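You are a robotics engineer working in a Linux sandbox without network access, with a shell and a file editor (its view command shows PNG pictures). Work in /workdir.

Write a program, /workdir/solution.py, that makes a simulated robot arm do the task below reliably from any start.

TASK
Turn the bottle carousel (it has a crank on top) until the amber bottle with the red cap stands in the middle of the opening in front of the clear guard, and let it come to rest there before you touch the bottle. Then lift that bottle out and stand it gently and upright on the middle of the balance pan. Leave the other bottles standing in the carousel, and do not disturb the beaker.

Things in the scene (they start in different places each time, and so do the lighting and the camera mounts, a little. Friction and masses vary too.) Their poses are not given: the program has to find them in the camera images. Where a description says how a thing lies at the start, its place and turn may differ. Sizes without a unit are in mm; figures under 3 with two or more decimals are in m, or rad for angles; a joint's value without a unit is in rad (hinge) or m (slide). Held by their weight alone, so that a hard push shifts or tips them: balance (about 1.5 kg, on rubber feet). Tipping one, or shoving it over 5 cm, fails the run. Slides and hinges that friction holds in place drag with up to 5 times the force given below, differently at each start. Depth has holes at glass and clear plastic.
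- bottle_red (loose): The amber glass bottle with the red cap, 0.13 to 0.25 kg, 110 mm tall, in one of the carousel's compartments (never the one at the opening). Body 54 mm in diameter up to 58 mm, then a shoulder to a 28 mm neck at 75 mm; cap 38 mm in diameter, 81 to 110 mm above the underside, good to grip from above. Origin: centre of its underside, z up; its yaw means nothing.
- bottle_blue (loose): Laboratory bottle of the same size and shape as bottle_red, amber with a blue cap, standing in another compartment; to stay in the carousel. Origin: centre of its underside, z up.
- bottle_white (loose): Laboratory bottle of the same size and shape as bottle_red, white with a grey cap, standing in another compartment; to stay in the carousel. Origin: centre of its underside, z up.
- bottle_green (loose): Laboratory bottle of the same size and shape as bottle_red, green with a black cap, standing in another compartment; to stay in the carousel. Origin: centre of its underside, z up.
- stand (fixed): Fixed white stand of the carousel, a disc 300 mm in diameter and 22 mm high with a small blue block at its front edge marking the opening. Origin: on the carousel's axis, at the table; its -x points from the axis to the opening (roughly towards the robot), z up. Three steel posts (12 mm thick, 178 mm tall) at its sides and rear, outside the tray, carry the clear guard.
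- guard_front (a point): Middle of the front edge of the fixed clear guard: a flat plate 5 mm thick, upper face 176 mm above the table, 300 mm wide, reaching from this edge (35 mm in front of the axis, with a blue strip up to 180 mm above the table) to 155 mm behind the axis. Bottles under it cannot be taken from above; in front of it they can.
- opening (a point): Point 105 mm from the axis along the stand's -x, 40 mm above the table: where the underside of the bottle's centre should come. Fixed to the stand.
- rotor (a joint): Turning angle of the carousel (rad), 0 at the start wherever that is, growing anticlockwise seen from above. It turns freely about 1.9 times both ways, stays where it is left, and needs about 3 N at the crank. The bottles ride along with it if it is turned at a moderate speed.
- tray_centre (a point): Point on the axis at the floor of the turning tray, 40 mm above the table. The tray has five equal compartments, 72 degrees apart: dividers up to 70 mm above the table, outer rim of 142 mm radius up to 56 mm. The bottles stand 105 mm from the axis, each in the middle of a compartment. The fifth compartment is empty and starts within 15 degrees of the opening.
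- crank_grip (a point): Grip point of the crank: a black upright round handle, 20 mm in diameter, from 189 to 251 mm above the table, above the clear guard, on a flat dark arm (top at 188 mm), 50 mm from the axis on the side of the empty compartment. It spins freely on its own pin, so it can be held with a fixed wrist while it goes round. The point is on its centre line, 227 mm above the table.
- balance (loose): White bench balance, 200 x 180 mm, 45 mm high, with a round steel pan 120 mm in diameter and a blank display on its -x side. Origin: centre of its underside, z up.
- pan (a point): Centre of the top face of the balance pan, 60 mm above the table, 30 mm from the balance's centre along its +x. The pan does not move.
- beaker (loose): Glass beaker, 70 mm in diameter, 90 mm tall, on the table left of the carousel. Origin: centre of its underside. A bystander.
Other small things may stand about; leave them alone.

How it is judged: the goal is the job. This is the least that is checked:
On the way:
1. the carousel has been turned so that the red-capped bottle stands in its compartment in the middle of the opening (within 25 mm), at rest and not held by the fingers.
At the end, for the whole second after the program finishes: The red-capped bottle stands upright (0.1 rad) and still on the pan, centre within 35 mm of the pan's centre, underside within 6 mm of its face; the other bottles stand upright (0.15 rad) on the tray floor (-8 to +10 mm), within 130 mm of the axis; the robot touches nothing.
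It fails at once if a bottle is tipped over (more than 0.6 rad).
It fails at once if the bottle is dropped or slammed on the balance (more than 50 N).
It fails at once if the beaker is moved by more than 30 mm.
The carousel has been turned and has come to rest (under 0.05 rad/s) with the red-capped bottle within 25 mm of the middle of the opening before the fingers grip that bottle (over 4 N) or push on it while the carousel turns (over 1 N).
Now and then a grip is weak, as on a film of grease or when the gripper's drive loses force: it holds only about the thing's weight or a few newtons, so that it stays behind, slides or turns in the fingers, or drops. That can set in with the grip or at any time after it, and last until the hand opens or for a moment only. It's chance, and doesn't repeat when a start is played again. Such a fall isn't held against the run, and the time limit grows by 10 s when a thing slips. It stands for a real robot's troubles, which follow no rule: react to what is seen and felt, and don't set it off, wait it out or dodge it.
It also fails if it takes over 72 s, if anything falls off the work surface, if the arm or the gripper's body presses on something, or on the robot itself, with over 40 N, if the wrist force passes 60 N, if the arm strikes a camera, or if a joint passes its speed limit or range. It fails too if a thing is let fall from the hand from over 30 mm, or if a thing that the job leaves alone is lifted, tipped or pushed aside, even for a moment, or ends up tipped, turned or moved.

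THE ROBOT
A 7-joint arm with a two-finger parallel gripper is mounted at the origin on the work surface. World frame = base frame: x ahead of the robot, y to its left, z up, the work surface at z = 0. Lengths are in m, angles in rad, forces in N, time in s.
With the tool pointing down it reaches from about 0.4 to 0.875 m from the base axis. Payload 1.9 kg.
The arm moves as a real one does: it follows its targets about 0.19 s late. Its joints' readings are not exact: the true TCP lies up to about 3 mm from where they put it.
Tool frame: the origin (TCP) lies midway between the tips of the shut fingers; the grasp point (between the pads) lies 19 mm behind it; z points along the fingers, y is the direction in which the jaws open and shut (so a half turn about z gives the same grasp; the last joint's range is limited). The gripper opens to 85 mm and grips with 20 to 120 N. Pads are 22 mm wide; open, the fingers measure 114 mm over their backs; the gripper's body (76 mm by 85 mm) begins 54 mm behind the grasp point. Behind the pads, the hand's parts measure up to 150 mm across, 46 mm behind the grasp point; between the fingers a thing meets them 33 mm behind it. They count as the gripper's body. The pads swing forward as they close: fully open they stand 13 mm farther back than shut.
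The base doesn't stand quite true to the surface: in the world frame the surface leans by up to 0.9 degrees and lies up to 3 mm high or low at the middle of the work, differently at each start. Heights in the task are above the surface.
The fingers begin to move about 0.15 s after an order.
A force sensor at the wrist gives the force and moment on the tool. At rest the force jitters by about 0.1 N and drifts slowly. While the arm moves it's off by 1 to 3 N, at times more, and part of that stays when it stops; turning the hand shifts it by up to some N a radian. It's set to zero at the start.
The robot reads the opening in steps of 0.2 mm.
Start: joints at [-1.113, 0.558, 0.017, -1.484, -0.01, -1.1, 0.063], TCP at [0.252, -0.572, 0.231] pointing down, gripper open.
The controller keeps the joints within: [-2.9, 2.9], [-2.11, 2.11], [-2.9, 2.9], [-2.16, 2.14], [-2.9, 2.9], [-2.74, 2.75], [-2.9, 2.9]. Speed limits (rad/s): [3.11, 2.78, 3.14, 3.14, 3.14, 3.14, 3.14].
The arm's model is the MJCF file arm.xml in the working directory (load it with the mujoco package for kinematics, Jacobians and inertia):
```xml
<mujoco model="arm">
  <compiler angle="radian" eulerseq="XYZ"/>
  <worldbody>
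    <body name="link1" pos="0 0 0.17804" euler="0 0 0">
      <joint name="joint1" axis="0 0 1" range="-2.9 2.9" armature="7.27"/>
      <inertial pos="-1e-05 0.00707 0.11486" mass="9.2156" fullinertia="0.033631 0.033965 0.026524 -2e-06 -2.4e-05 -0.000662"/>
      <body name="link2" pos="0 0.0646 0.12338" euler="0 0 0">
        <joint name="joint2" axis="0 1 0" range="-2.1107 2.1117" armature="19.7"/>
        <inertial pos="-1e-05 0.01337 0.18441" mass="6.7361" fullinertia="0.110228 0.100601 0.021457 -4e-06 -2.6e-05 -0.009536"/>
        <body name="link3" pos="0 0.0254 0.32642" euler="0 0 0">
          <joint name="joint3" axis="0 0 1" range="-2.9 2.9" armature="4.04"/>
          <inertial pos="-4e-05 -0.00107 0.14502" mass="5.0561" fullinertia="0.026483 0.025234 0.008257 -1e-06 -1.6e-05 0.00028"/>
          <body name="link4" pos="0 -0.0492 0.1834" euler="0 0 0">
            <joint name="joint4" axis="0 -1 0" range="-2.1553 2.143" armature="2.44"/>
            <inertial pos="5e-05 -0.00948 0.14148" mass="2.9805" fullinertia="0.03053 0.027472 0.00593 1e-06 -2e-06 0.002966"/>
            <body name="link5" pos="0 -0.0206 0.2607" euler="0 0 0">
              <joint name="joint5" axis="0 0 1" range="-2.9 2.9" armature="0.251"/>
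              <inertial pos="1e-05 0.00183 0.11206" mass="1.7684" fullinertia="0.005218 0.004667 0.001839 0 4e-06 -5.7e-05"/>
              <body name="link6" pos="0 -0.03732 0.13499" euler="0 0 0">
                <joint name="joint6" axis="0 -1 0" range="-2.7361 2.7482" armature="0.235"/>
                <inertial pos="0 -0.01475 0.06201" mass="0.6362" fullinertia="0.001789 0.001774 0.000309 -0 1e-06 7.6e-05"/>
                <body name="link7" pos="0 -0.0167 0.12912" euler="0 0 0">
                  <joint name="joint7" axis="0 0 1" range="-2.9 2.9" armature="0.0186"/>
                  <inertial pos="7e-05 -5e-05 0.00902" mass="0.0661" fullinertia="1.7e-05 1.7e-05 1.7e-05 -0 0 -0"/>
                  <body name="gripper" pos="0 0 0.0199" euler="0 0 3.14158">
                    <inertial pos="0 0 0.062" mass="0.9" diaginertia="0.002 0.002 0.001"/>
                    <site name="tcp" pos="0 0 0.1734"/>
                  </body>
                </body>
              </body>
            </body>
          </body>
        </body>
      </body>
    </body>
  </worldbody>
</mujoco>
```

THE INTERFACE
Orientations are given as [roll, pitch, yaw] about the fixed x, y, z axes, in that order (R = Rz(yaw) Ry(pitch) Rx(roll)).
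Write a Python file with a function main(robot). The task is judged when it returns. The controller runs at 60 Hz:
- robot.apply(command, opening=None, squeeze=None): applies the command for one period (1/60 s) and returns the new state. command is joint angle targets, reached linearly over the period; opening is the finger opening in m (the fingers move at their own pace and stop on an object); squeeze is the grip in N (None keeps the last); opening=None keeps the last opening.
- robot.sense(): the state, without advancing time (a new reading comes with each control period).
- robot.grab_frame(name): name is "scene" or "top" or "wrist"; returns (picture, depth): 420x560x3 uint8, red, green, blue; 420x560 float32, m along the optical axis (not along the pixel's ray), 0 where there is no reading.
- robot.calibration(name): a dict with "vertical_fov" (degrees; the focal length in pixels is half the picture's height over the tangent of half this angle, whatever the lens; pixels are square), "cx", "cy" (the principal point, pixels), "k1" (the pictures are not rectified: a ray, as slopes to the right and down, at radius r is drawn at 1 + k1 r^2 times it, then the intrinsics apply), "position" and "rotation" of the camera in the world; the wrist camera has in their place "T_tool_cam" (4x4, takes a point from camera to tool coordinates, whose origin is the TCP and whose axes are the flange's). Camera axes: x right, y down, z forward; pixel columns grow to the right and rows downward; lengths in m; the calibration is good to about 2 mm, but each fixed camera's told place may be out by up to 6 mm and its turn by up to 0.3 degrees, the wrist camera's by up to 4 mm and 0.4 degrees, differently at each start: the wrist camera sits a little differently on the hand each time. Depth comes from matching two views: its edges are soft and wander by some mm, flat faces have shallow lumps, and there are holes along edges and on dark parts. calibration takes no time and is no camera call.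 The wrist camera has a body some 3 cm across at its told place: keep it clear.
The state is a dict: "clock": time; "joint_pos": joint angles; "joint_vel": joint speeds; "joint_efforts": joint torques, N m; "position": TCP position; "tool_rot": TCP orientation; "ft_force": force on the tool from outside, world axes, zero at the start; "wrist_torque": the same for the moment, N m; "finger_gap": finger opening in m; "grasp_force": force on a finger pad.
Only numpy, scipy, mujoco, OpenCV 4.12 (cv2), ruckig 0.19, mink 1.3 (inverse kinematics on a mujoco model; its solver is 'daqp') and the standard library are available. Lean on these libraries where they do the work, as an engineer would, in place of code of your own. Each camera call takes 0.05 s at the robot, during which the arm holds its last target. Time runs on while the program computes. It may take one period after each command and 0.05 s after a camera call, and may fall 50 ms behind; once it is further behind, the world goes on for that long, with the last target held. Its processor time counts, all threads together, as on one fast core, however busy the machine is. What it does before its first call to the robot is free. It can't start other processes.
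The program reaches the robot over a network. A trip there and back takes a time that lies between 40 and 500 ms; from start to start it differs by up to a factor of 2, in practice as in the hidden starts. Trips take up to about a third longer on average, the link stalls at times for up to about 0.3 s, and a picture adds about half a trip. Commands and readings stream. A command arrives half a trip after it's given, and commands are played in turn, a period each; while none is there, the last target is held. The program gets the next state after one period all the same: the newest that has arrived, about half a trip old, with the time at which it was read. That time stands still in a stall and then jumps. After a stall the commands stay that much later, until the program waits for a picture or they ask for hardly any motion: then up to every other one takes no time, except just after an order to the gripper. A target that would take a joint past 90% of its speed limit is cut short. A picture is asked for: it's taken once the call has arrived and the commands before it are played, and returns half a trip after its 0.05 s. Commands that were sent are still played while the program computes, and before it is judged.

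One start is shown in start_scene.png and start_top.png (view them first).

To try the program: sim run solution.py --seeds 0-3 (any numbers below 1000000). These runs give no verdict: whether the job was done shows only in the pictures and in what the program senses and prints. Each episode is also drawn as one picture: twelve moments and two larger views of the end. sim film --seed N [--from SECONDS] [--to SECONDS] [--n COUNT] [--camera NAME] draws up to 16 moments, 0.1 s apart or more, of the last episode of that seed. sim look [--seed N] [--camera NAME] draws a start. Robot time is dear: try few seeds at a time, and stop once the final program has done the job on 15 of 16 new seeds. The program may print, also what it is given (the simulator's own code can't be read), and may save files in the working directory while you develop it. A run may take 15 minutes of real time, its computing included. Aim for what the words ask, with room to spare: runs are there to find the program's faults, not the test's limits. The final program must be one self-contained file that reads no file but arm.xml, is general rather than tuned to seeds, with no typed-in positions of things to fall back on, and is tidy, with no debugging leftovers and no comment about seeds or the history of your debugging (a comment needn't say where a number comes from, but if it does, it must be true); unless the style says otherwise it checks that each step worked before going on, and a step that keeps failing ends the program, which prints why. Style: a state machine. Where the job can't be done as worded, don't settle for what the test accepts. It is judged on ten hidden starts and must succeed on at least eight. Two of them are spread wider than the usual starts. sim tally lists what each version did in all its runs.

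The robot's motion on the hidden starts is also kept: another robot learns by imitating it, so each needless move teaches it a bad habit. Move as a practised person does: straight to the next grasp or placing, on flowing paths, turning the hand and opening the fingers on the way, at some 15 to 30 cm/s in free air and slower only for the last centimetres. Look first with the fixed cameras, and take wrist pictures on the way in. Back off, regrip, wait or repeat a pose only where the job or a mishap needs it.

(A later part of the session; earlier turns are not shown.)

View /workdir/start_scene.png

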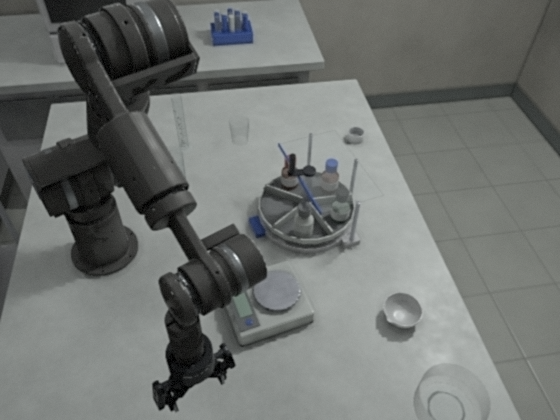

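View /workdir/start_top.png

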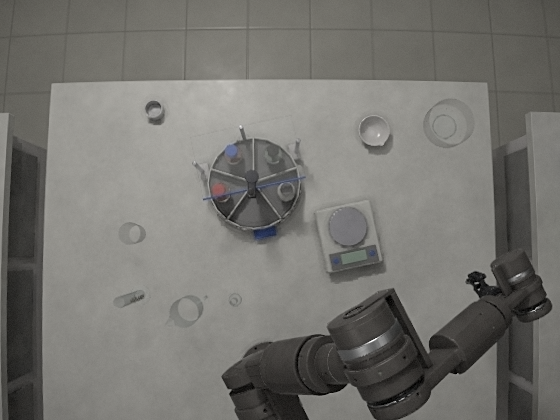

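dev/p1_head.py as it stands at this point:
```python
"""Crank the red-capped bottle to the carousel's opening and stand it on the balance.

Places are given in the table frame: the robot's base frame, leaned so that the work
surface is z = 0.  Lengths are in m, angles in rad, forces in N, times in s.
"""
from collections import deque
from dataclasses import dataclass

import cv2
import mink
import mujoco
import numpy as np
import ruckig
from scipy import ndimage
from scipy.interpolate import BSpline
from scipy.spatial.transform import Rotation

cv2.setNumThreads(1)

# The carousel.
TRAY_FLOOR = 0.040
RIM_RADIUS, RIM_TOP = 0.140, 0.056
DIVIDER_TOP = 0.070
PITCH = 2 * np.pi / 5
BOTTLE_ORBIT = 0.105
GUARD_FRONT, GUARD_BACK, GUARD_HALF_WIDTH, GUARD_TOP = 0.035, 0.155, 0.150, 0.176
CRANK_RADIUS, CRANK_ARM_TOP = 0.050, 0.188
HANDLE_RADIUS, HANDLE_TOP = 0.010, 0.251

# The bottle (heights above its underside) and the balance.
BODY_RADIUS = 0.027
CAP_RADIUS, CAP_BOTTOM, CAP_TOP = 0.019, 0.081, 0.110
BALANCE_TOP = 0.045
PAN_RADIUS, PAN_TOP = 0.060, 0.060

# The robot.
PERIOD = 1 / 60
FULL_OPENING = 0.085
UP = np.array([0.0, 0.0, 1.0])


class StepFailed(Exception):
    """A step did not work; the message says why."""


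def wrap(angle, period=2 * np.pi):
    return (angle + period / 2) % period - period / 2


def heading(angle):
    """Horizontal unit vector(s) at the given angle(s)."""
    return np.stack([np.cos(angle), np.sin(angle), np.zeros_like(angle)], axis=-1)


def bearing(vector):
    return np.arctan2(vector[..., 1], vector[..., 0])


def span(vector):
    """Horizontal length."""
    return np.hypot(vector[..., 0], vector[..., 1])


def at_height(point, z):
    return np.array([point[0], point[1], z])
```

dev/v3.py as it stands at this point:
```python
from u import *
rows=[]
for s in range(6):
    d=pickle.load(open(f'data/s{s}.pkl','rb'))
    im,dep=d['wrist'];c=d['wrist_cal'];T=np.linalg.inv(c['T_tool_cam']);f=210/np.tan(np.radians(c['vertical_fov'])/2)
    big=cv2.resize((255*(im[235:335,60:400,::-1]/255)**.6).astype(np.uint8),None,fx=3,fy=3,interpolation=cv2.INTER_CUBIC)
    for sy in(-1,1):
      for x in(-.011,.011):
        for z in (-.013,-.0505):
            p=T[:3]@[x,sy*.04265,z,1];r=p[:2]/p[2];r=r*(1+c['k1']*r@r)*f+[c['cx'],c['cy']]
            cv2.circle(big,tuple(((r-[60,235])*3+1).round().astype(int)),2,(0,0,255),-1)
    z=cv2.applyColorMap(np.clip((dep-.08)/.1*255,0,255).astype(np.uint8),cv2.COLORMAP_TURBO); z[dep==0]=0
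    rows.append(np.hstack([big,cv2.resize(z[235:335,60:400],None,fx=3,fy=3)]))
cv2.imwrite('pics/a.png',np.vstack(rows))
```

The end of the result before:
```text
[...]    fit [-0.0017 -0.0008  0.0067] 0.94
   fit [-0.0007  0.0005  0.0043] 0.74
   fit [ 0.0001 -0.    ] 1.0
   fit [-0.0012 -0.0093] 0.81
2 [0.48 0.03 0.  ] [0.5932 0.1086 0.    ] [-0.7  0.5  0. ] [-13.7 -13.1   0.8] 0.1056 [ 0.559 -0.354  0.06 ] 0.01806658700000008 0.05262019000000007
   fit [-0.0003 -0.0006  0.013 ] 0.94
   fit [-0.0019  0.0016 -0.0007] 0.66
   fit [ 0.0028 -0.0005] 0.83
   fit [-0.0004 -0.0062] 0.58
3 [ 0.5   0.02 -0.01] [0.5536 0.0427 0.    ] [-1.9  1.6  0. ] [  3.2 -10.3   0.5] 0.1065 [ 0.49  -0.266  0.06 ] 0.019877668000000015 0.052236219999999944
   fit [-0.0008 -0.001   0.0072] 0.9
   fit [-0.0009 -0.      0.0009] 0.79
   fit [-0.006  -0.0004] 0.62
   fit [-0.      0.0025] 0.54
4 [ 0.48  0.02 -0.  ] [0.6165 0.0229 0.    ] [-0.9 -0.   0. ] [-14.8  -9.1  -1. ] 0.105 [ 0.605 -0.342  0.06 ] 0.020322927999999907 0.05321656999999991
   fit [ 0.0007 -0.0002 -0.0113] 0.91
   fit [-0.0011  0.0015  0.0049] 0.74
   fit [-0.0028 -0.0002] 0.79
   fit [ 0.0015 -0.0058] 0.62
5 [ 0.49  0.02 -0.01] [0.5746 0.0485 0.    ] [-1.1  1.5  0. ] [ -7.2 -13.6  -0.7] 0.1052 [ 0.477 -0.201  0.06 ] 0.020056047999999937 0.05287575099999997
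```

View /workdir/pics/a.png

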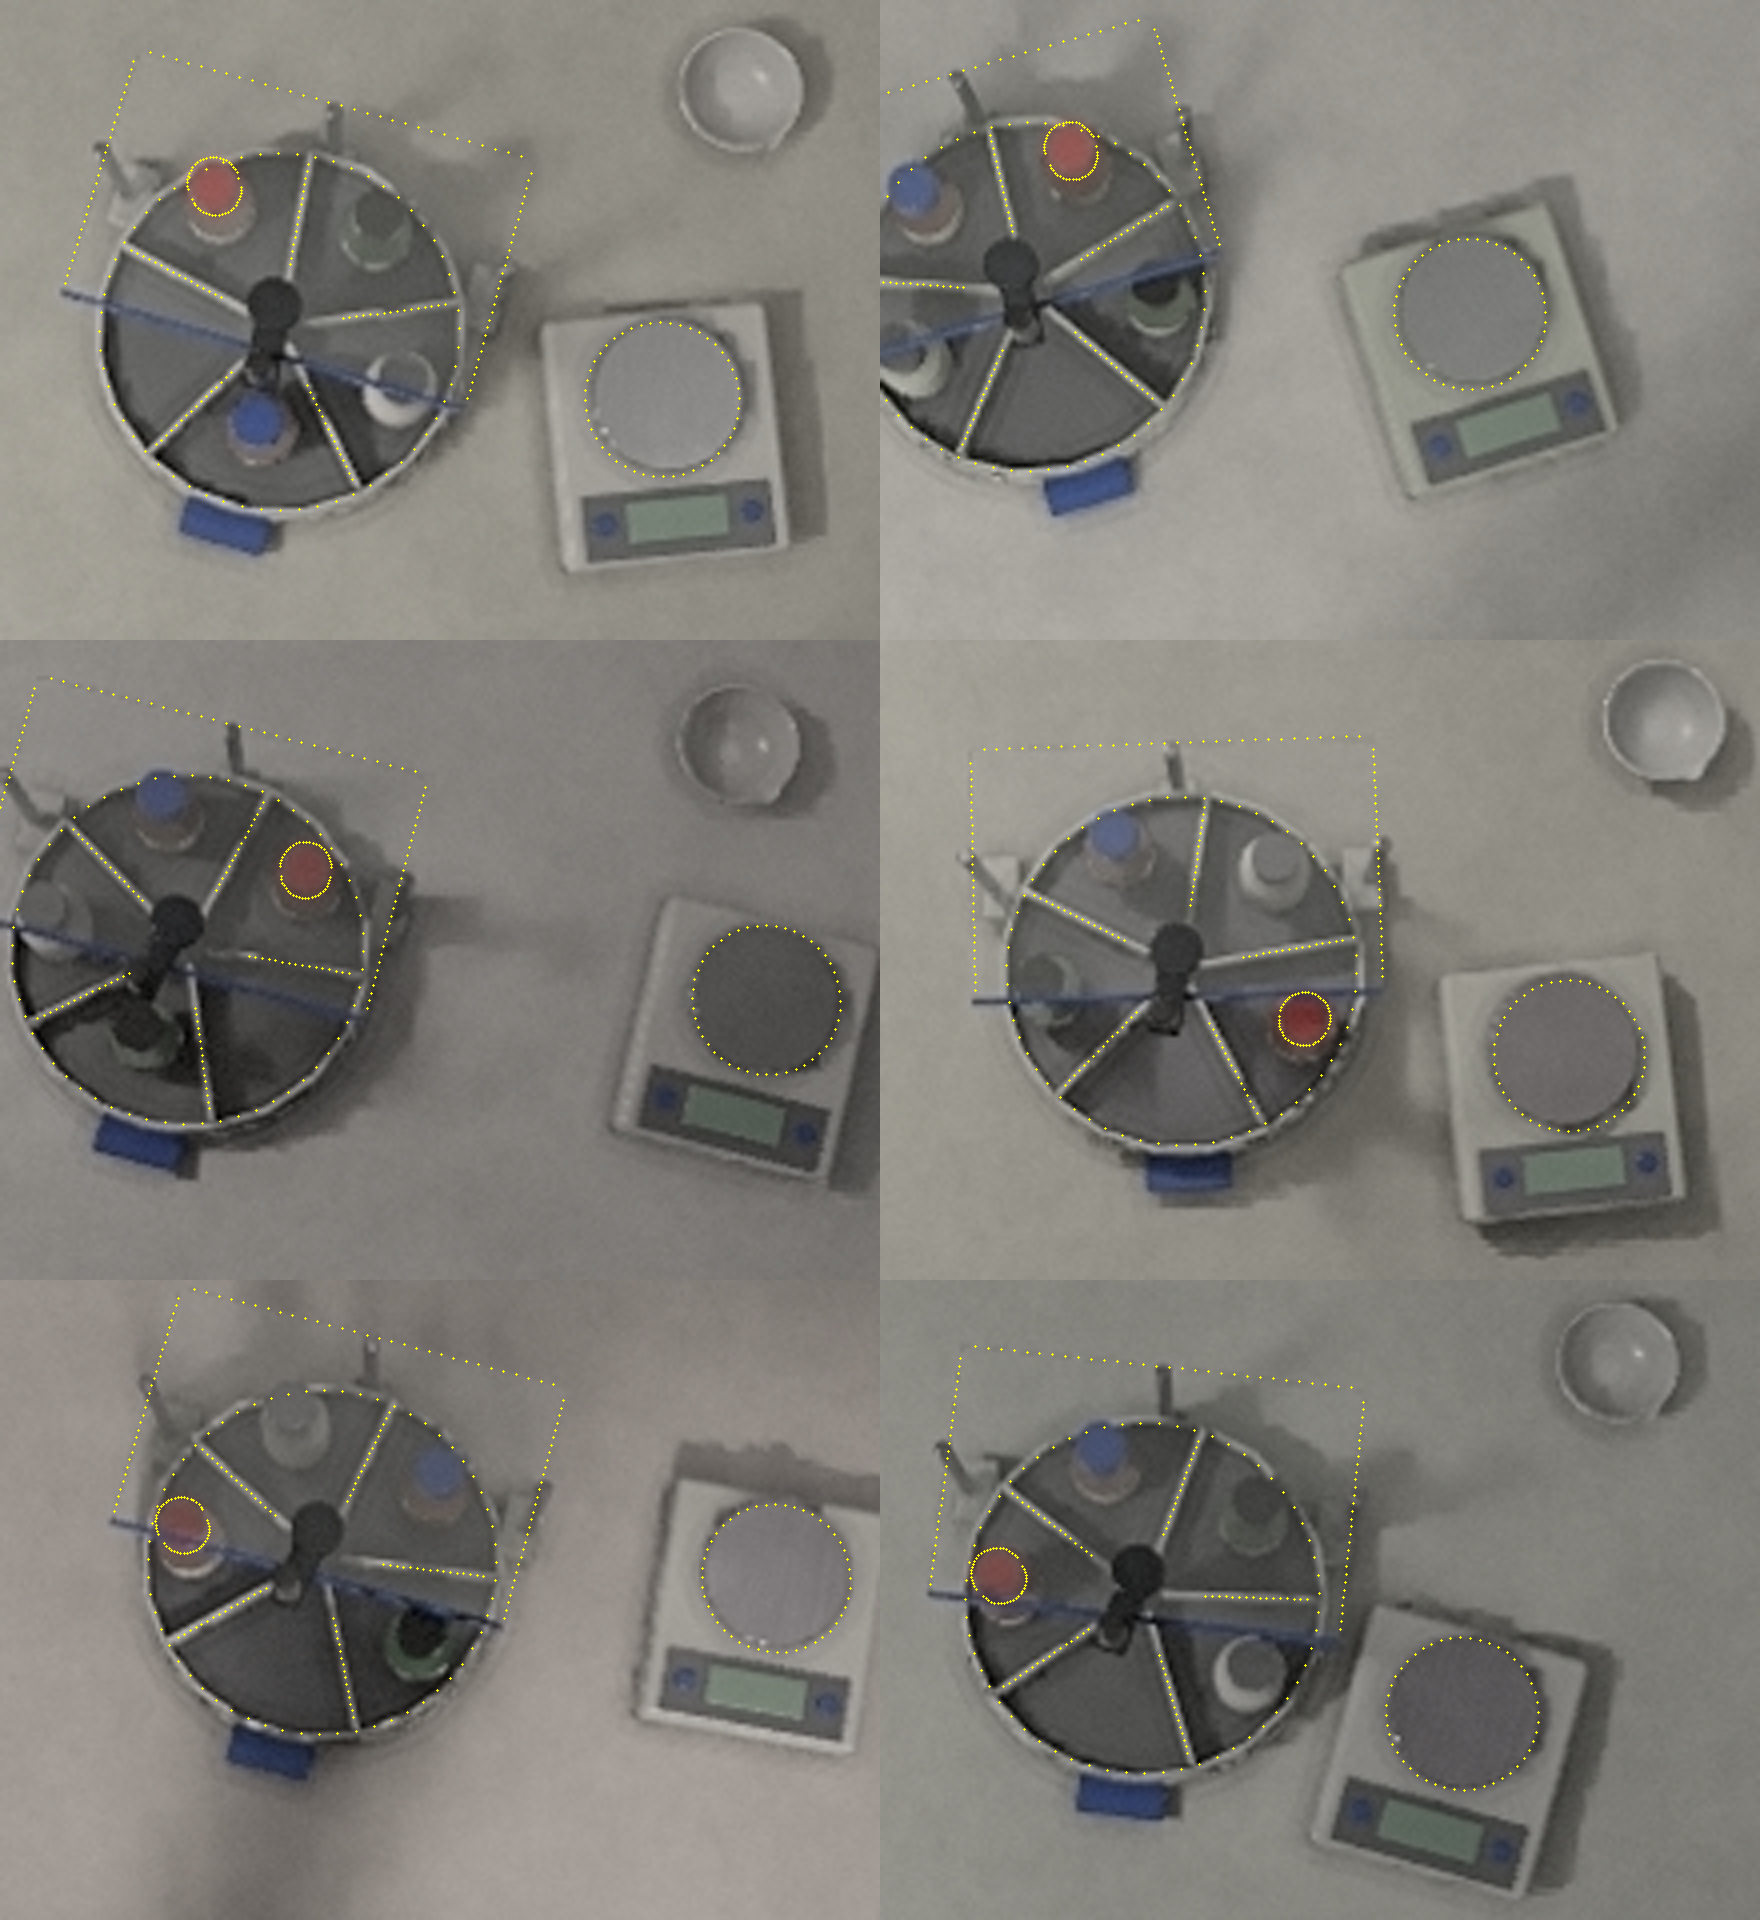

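```bash
cd /workdir; sed -i 's/RIM_RADIUS, RIM_TOP = 0.140/RIM_RADIUS, RIM_TOP = 0.142/; s/^FULL_OPENING = 0.085/FULL_OPENING = 0.085\nGRASP_SETBACK = 0.019/' dev/p1_head.py
cat > dev/p3_arm.py <<'E'
# ------------------------------------------------------------------------------ motion

def hand_down(yaw):
    """The hand pointing down, its camera side towards the given bearing."""
    return Rotation.from_euler("xyz", [np.pi, 0.0, yaw])


def timed_path(corners, turn, speed, slow_start, slow_end):
    """Points a period apart on a curve that rounds the corners, and the progress (0..1) at each.

    The pace drops in tight bends, over the first and last stretch, and to allow for the
    hand's turn.
    """
    degree = min(2, len(corners) - 1)
    knots = np.r_[[0] * degree, np.linspace(0, 1, len(corners) - degree + 1), [1] * degree]
    curve = BSpline(knots, np.array(corners), degree)(np.linspace(0, 1, 300))
    chords = np.diff(curve, axis=0)
    steps = np.maximum(np.linalg.norm(chords, axis=1), 1e-7)
    along = np.r_[0, np.cumsum(steps)]
    bend = np.linalg.norm(np.diff(chords / steps[:, None], axis=0), axis=1) / steps[1:]
    limit = np.r_[0, np.sqrt(ACCELERATION / (bend + 1e-6)), 0]
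    limit = np.minimum(limit, min(speed, TURN_RATE * along[-1] / (turn + 1e-6)))
    slow = (along < slow_start) | (along > along[-1] - slow_end)
    limit[slow] = np.minimum(limit[slow], SLOW_SPEED)
    pace = np.sqrt((limit ** 2 + 2 * ACCELERATION * np.abs(along[:, None] - along)).min(axis=1))
    times = np.r_[0, np.cumsum(2 * steps / (pace[1:] + pace[:-1]))]
    window = 9
    ticks = np.arange(-(window // 2), times[-1] / PERIOD + window // 2 + 1) * PERIOD
    covered = ndimage.uniform_filter1d(np.interp(ticks, times, along), window, mode="nearest")
    return np.stack([np.interp(covered, along, c) for c in curve.T], axis=1), covered / along[-1]


class Arm:
    """The robot, driven by the pose of its grasp point in the table frame."""

    def __init__(self, robot):
        model = mujoco.MjModel.from_xml_path("arm.xml")
        self.configuration = mink.Configuration(model)
        self.reach = mink.FrameTask("tcp", "site", position_cost=1.0, orientation_cost=0.5)
        self.posture = mink.PostureTask(model, cost=[0, 0, 2e-3, 0, 2e-3, 0, 0], gain=0.02)
        self.limits = [mink.ConfigurationLimit(model, min_distance_from_limits=0.05),
                       mink.VelocityLimit(model, {model.joint(j).name: 2.0 for j in range(model.njnt)})]
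        self.robot = robot
        self.state = robot.sense()
        self.configuration.update(self.state["joint_pos"])
        self.posture.set_target_from_configuration(self.configuration)
        self.forces = deque([np.zeros(3)], maxlen=60)
        self.set_table(np.zeros(3), UP)

    def set_table(self, pivot, normal):
        """Lean the table frame about the pivot; the arm must be at rest."""
        self.lean = Rotation.align_vectors([normal], [UP])[0]
        self.origin = pivot - self.lean.apply(pivot)
        self.point, self.rotation = self.measured_pose()

    def from_world(self, point):
        return self.lean.apply(point - self.origin, inverse=True)

    def measured_pose(self):
        rotation = self.lean.inv() * Rotation.from_euler("xyz", self.state["tool_rot"])
        return self.from_world(self.state["position"]) - rotation.apply(GRASP_SETBACK * UP), rotation

    @property
    def position(self):
        return self.measured_pose()[0]

    @property
    def gap(self):
        return self.state["finger_gap"]

    def force(self, periods=3):
        """The wrist force, averaged over the last periods."""
        return np.mean(list(self.forces)[-periods:], axis=0)

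    def step(self, point=None, rotation=None, opening=None, squeeze=None):
        """Command one period; what is not given stays as it was."""
        self.point = self.point if point is None else point
        self.rotation = self.rotation if rotation is None else rotation
        tcp = self.origin + self.lean.apply(self.point + self.rotation.apply(GRASP_SETBACK * UP))
        turned = mink.SO3.from_matrix((self.lean * self.rotation).as_matrix())
        self.reach.set_target(mink.SE3.from_rotation_and_translation(turned, tcp))
        velocity = mink.solve_ik(self.configuration, [self.reach, self.posture], PERIOD, "daqp",
                                 damping=1e-6, limits=self.limits)
        self.configuration.integrate_inplace(velocity, PERIOD)
        self.state = self.robot.apply(self.configuration.q, opening, squeeze)
        self.forces.append(self.state["ft_force"])

    def travel(self, corners, rotation=None, speed=FREE_SPEED, slow_start=0.0, slow_end=0.0):
        """Move on a rounded path to the last corner, turning the hand on the way; yields each period."""
        start = self.rotation
        turn = np.zeros(3) if rotation is None else (rotation * start.inv()).as_rotvec()
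        for point, share in zip(*timed_path([self.point, *corners], np.linalg.norm(turn), speed, slow_start, slow_end)):
            self.step(point, Rotation.from_rotvec(turn * share ** 2 * (3 - 2 * share)) * start)
            yield

    def wait(self, seconds, until=lambda: False):
        """Hold the pose until the condition is met, at most for the given time; says whether it was."""
        for _ in range(round(seconds / PERIOD)):
            if until():
                return True
            self.step()
        return until()


E
python3 - <<'E'
s=open('/workdir/dev/p1_head.py').read()
s=s.replace('''UP = np.array([0.0, 0.0, 1.0])
''','''UP = np.array([0.0, 0.0, 1.0])

# How the job is done.
FREE_SPEED, SLOW_SPEED = 0.28, 0.07
ACCELERATION, TURN_RATE = 0.7, 0.9
''')
open('/workdir/dev/p1_head.py','w').write(s)
E
cat > dev/log_tail.py <<'E'

_main=main
def main(robot):
    import pickle,time,copy
    L={'t':[],'f':[],'cal':{}}
    class W:
        def apply(s,c,opening=None,squeeze=None):
            st=robot.apply(c,opening,squeeze);L['t'].append((np.array(c),opening,squeeze,st));return st
        def sense(s): return robot.sense()
        def calibration(s,n):
            L['cal'][n]=robot.calibration(n);return robot.calibration(n)
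        def grab_frame(s,n):
            f=robot.grab_frame(n);L['f'].append((n,f,robot.sense(),len(L['t'])));return f
    try: _main(W())
    finally:
        k=f'{time.time_ns()}';pickle.dump(L,open(f'data/log_{k}.pkl','wb'));print('LOG',k)
E
cat > dev/run.sh <<'E'
#!/bin/bash
# usage: run.sh seeds parts...
cd /workdir; s=$1; shift; cat "$@" dev/log_tail.py > dev/trial.py
sim run dev/trial.py --seeds $s | tee dev/out.txt
awk '/^seed /{s=$2; sub(":","",s)} /LOG /{system("mv data/log_"$2".pkl data/r"s".pkl")}' dev/out.txt
E
chmod +x dev/run.sh
cat > dev/x1.py <<'E'
def main(robot):
    a=Arm(robot);c=robot.calibration('top');robot.calibration('wrist');robot.calibration('scene')
    v=View(*robot.grab_frame('top'),Lens(c,(420,560)),Rotation.from_euler('xyz',c['rotation']).as_matrix(),c['position'])
    robot.grab_frame('wrist')
    p,n=fit_table(v);a.set_table(at_height(p,0),n)
    v.rotation=a.lean.inv().as_matrix()@v.rotation;v.position=a.from_world(v.position-p[2]*UP)
    ax,fr=find_stand(v);ax,an=find_tray(v,ax);cr=fr+wrap(an-fr,PITCH)
    h=at_height(ax+CRANK_RADIUS*heading(cr),.30);print(ax,fr,cr)
    for _ in a.travel([at_height((a.point+h)/2,.33),h],hand_down(cr+np.pi)):pass
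    a.wait(.1);robot.grab_frame('wrist');robot.grab_frame('wrist');a.wait(.5);robot.grab_frame('wrist');robot.grab_frame('scene');robot.grab_frame('top')
    a.step(opening=.05)
    for t in np.linspace(0,1,150): a.step(at_height(ax+CRANK_RADIUS*heading(cr+2.5*t*t*(3-2*t)),.30))
    a.wait(.6)
E
dev/run.sh 0-2 dev/p[123]_*.py dev/x1.py
cat > dev/plot.py <<'E'
import numpy as np,cv2
def plot(panels,t,fn,W=1700,H=230,marks=()):
    out=[]
    for name,Y in panels:
        Y=np.array(Y,float).reshape(len(t),-1);im=np.full((H,W,3),255,np.uint8);lo,hi=np.nanmin(Y),np.nanmax(Y)+1e-9
        X=lambda x:60+(x-t[0])/(t[-1]-t[0])*(W-70);V=lambda y:H-18-(y-lo)/(hi-lo)*(H-36)
        for s in np.arange(np.ceil(t[0]),t[-1]): cv2.line(im,(int(X(s)),0),(int(X(s)),H),(225,)*3);cv2.putText(im,f'{s:.0f}',(int(X(s)),H-3),0,.4,(0,0,0))
        for s in marks: cv2.line(im,(int(X(s)),0),(int(X(s)),H),(255,150,255))
        for y in np.linspace(lo,hi,5): cv2.line(im,(60,int(V(y))),(W,int(V(y))),(225,)*3);cv2.putText(im,f'{y:.3g}',(0,int(V(y))),0,.4,(0,0,0))
        for y,c in zip(Y.T,[(0,0,255),(0,150,0),(255,0,0),(0,0,0),(0,180,180),(180,0,180),(180,180,0)]): cv2.polylines(im,[np.c_[X(t),V(y)].astype(np.int32)],False,c,1,cv2.LINE_AA)
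        cv2.putText(im,name,(70,14),0,.5,(0,0,0));out.append(im)
    cv2.imwrite(fn,np.vstack(out))
if __name__=='__main__':
    import sys,pickle,mujoco
    L=pickle.load(open(f'data/r{sys.argv[1]}.pkl','rb'));m=mujoco.MjModel.from_xml_path('arm.xml');d=mujoco.MjData(m)
    def fk(q): d.qpos[:]=q;mujoco.mj_kinematics(m,d);return d.site_xpos[0].copy()
    T=L['t']
    if len(sys.argv)>2: T=[x for x in T if float(sys.argv[2])<x[3]['clock']<float(sys.argv[3])]
    g=lambda k:np.array([x[3][k] for x in T]);t=g('clock');C=np.array([fk(x[0]) for x in T]);P=g('position')
    sp=lambda P:np.linalg.norm(np.gradient(P,axis=0),axis=1)*60
    k=min(range(5,40),key=lambda k:np.abs(C[:-k]-P[k:]).mean());print('lag',k)
    E=np.vstack([np.zeros((k,3)),P[k:]-C[:-k]])*1e3
    plot([('speed cmd/meas',np.clip(np.c_[sp(C),sp(P)],0,.4)),('z',np.c_[C[:,2],P[:,2]]),('err mm',np.clip(E,-6,6)),('force',g('ft_force')),('torque',g('wrist_torque')),('gap',g('finger_gap')*1e3),('grasp',g('grasp_force'))],t,'pics/p.png',marks=[f[2]['clock'] for f in L['f']])
E
python3 dev/plot.py 0
python3 - <<'E'
import pickle,cv2,numpy as np
rows=[]
for s in range(3):
    L=pickle.load(open(f'data/r{s}.pkl','rb'));F=L['f']
    for f in F[2:5]: print(f[2]['clock'],f[2]['position'],abs(f[2]['joint_vel']).max())
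    im,dep=F[4][1];z=cv2.applyColorMap(np.clip((dep-.1)/.4*255,0,255).astype(np.uint8),cv2.COLORMAP_TURBO); z[dep==0]=0
    rows.append(np.hstack([im[...,::-1],z,F[5][1][0][...,::-1]]))
cv2.imwrite('pics/a.png',cv2.resize(np.vstack(rows),None,fx=1.2,fy=1.2))
E
```

View /workdir/pics/a.png

View /workdir/pics/p.png

```text
seed 0: ran (9.1 s)
  peaks (forces smoothed over 0.04 s; joint_speed as a share of its limit): {'wrist_N': 0.81, 'joint_speed': 0.18}
  printed:
    [0.57227442 0.03384477 0.        ] 2.854863144017656 2.9612739652759457
    LOG 1799188243352305603
seed 1: ran (9.62 s)
  peaks (forces smoothed over 0.04 s; joint_speed as a share of its limit): {'wrist_N': 0.87, 'joint_speed': 0.18}
  printed:
    [0.60038846 0.15376739 0.        ] 3.4087657300485823 3.362998441032567
    LOG 1799188243776320846
seed 2: ran (9.57 s)
  peaks (forces smoothed over 0.04 s; joint_speed as a share of its limit): {'wrist_N': 0.84, 'joint_speed': 0.18}
  printed:
    [0.59269478 0.10939829 0.        ] 2.9032679120746017 2.6749347622021884
    LOG 1799188243731400034
seed 0 drawn, picture: /workdir/pics/film_9_0.png
seed 1 drawn, picture: /workdir/pics/film_9_1.png
seed 2 drawn, picture: /workdir/pics/film_9_2.png
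3 run
lag 16
3.5 [0.52201436 0.04103631 0.28110941] 0.06141398124981046
3.65 [0.52292289 0.03993197 0.28119635] 0.012627555853604732
4.3083 [0.52379049 0.03881188 0.2812335 ] 0.02637338012125137
3.9333 [0.55387972 0.14079009 0.28099653] 0.05305330043428166
4.1 [0.55496019 0.14067148 0.28128307] 0.010640987680571826
4.7833 [0.55541425 0.14078765 0.28087059] 0.02737228325501648
3.875 [0.54481801 0.1292523  0.28265409] 0.054391256045846215
4.0583 [0.54585042 0.12864172 0.28292559] 0.007907144829402104
4.725 [0.54668195 0.12751313 0.28276201] 0.02420460012119416
```

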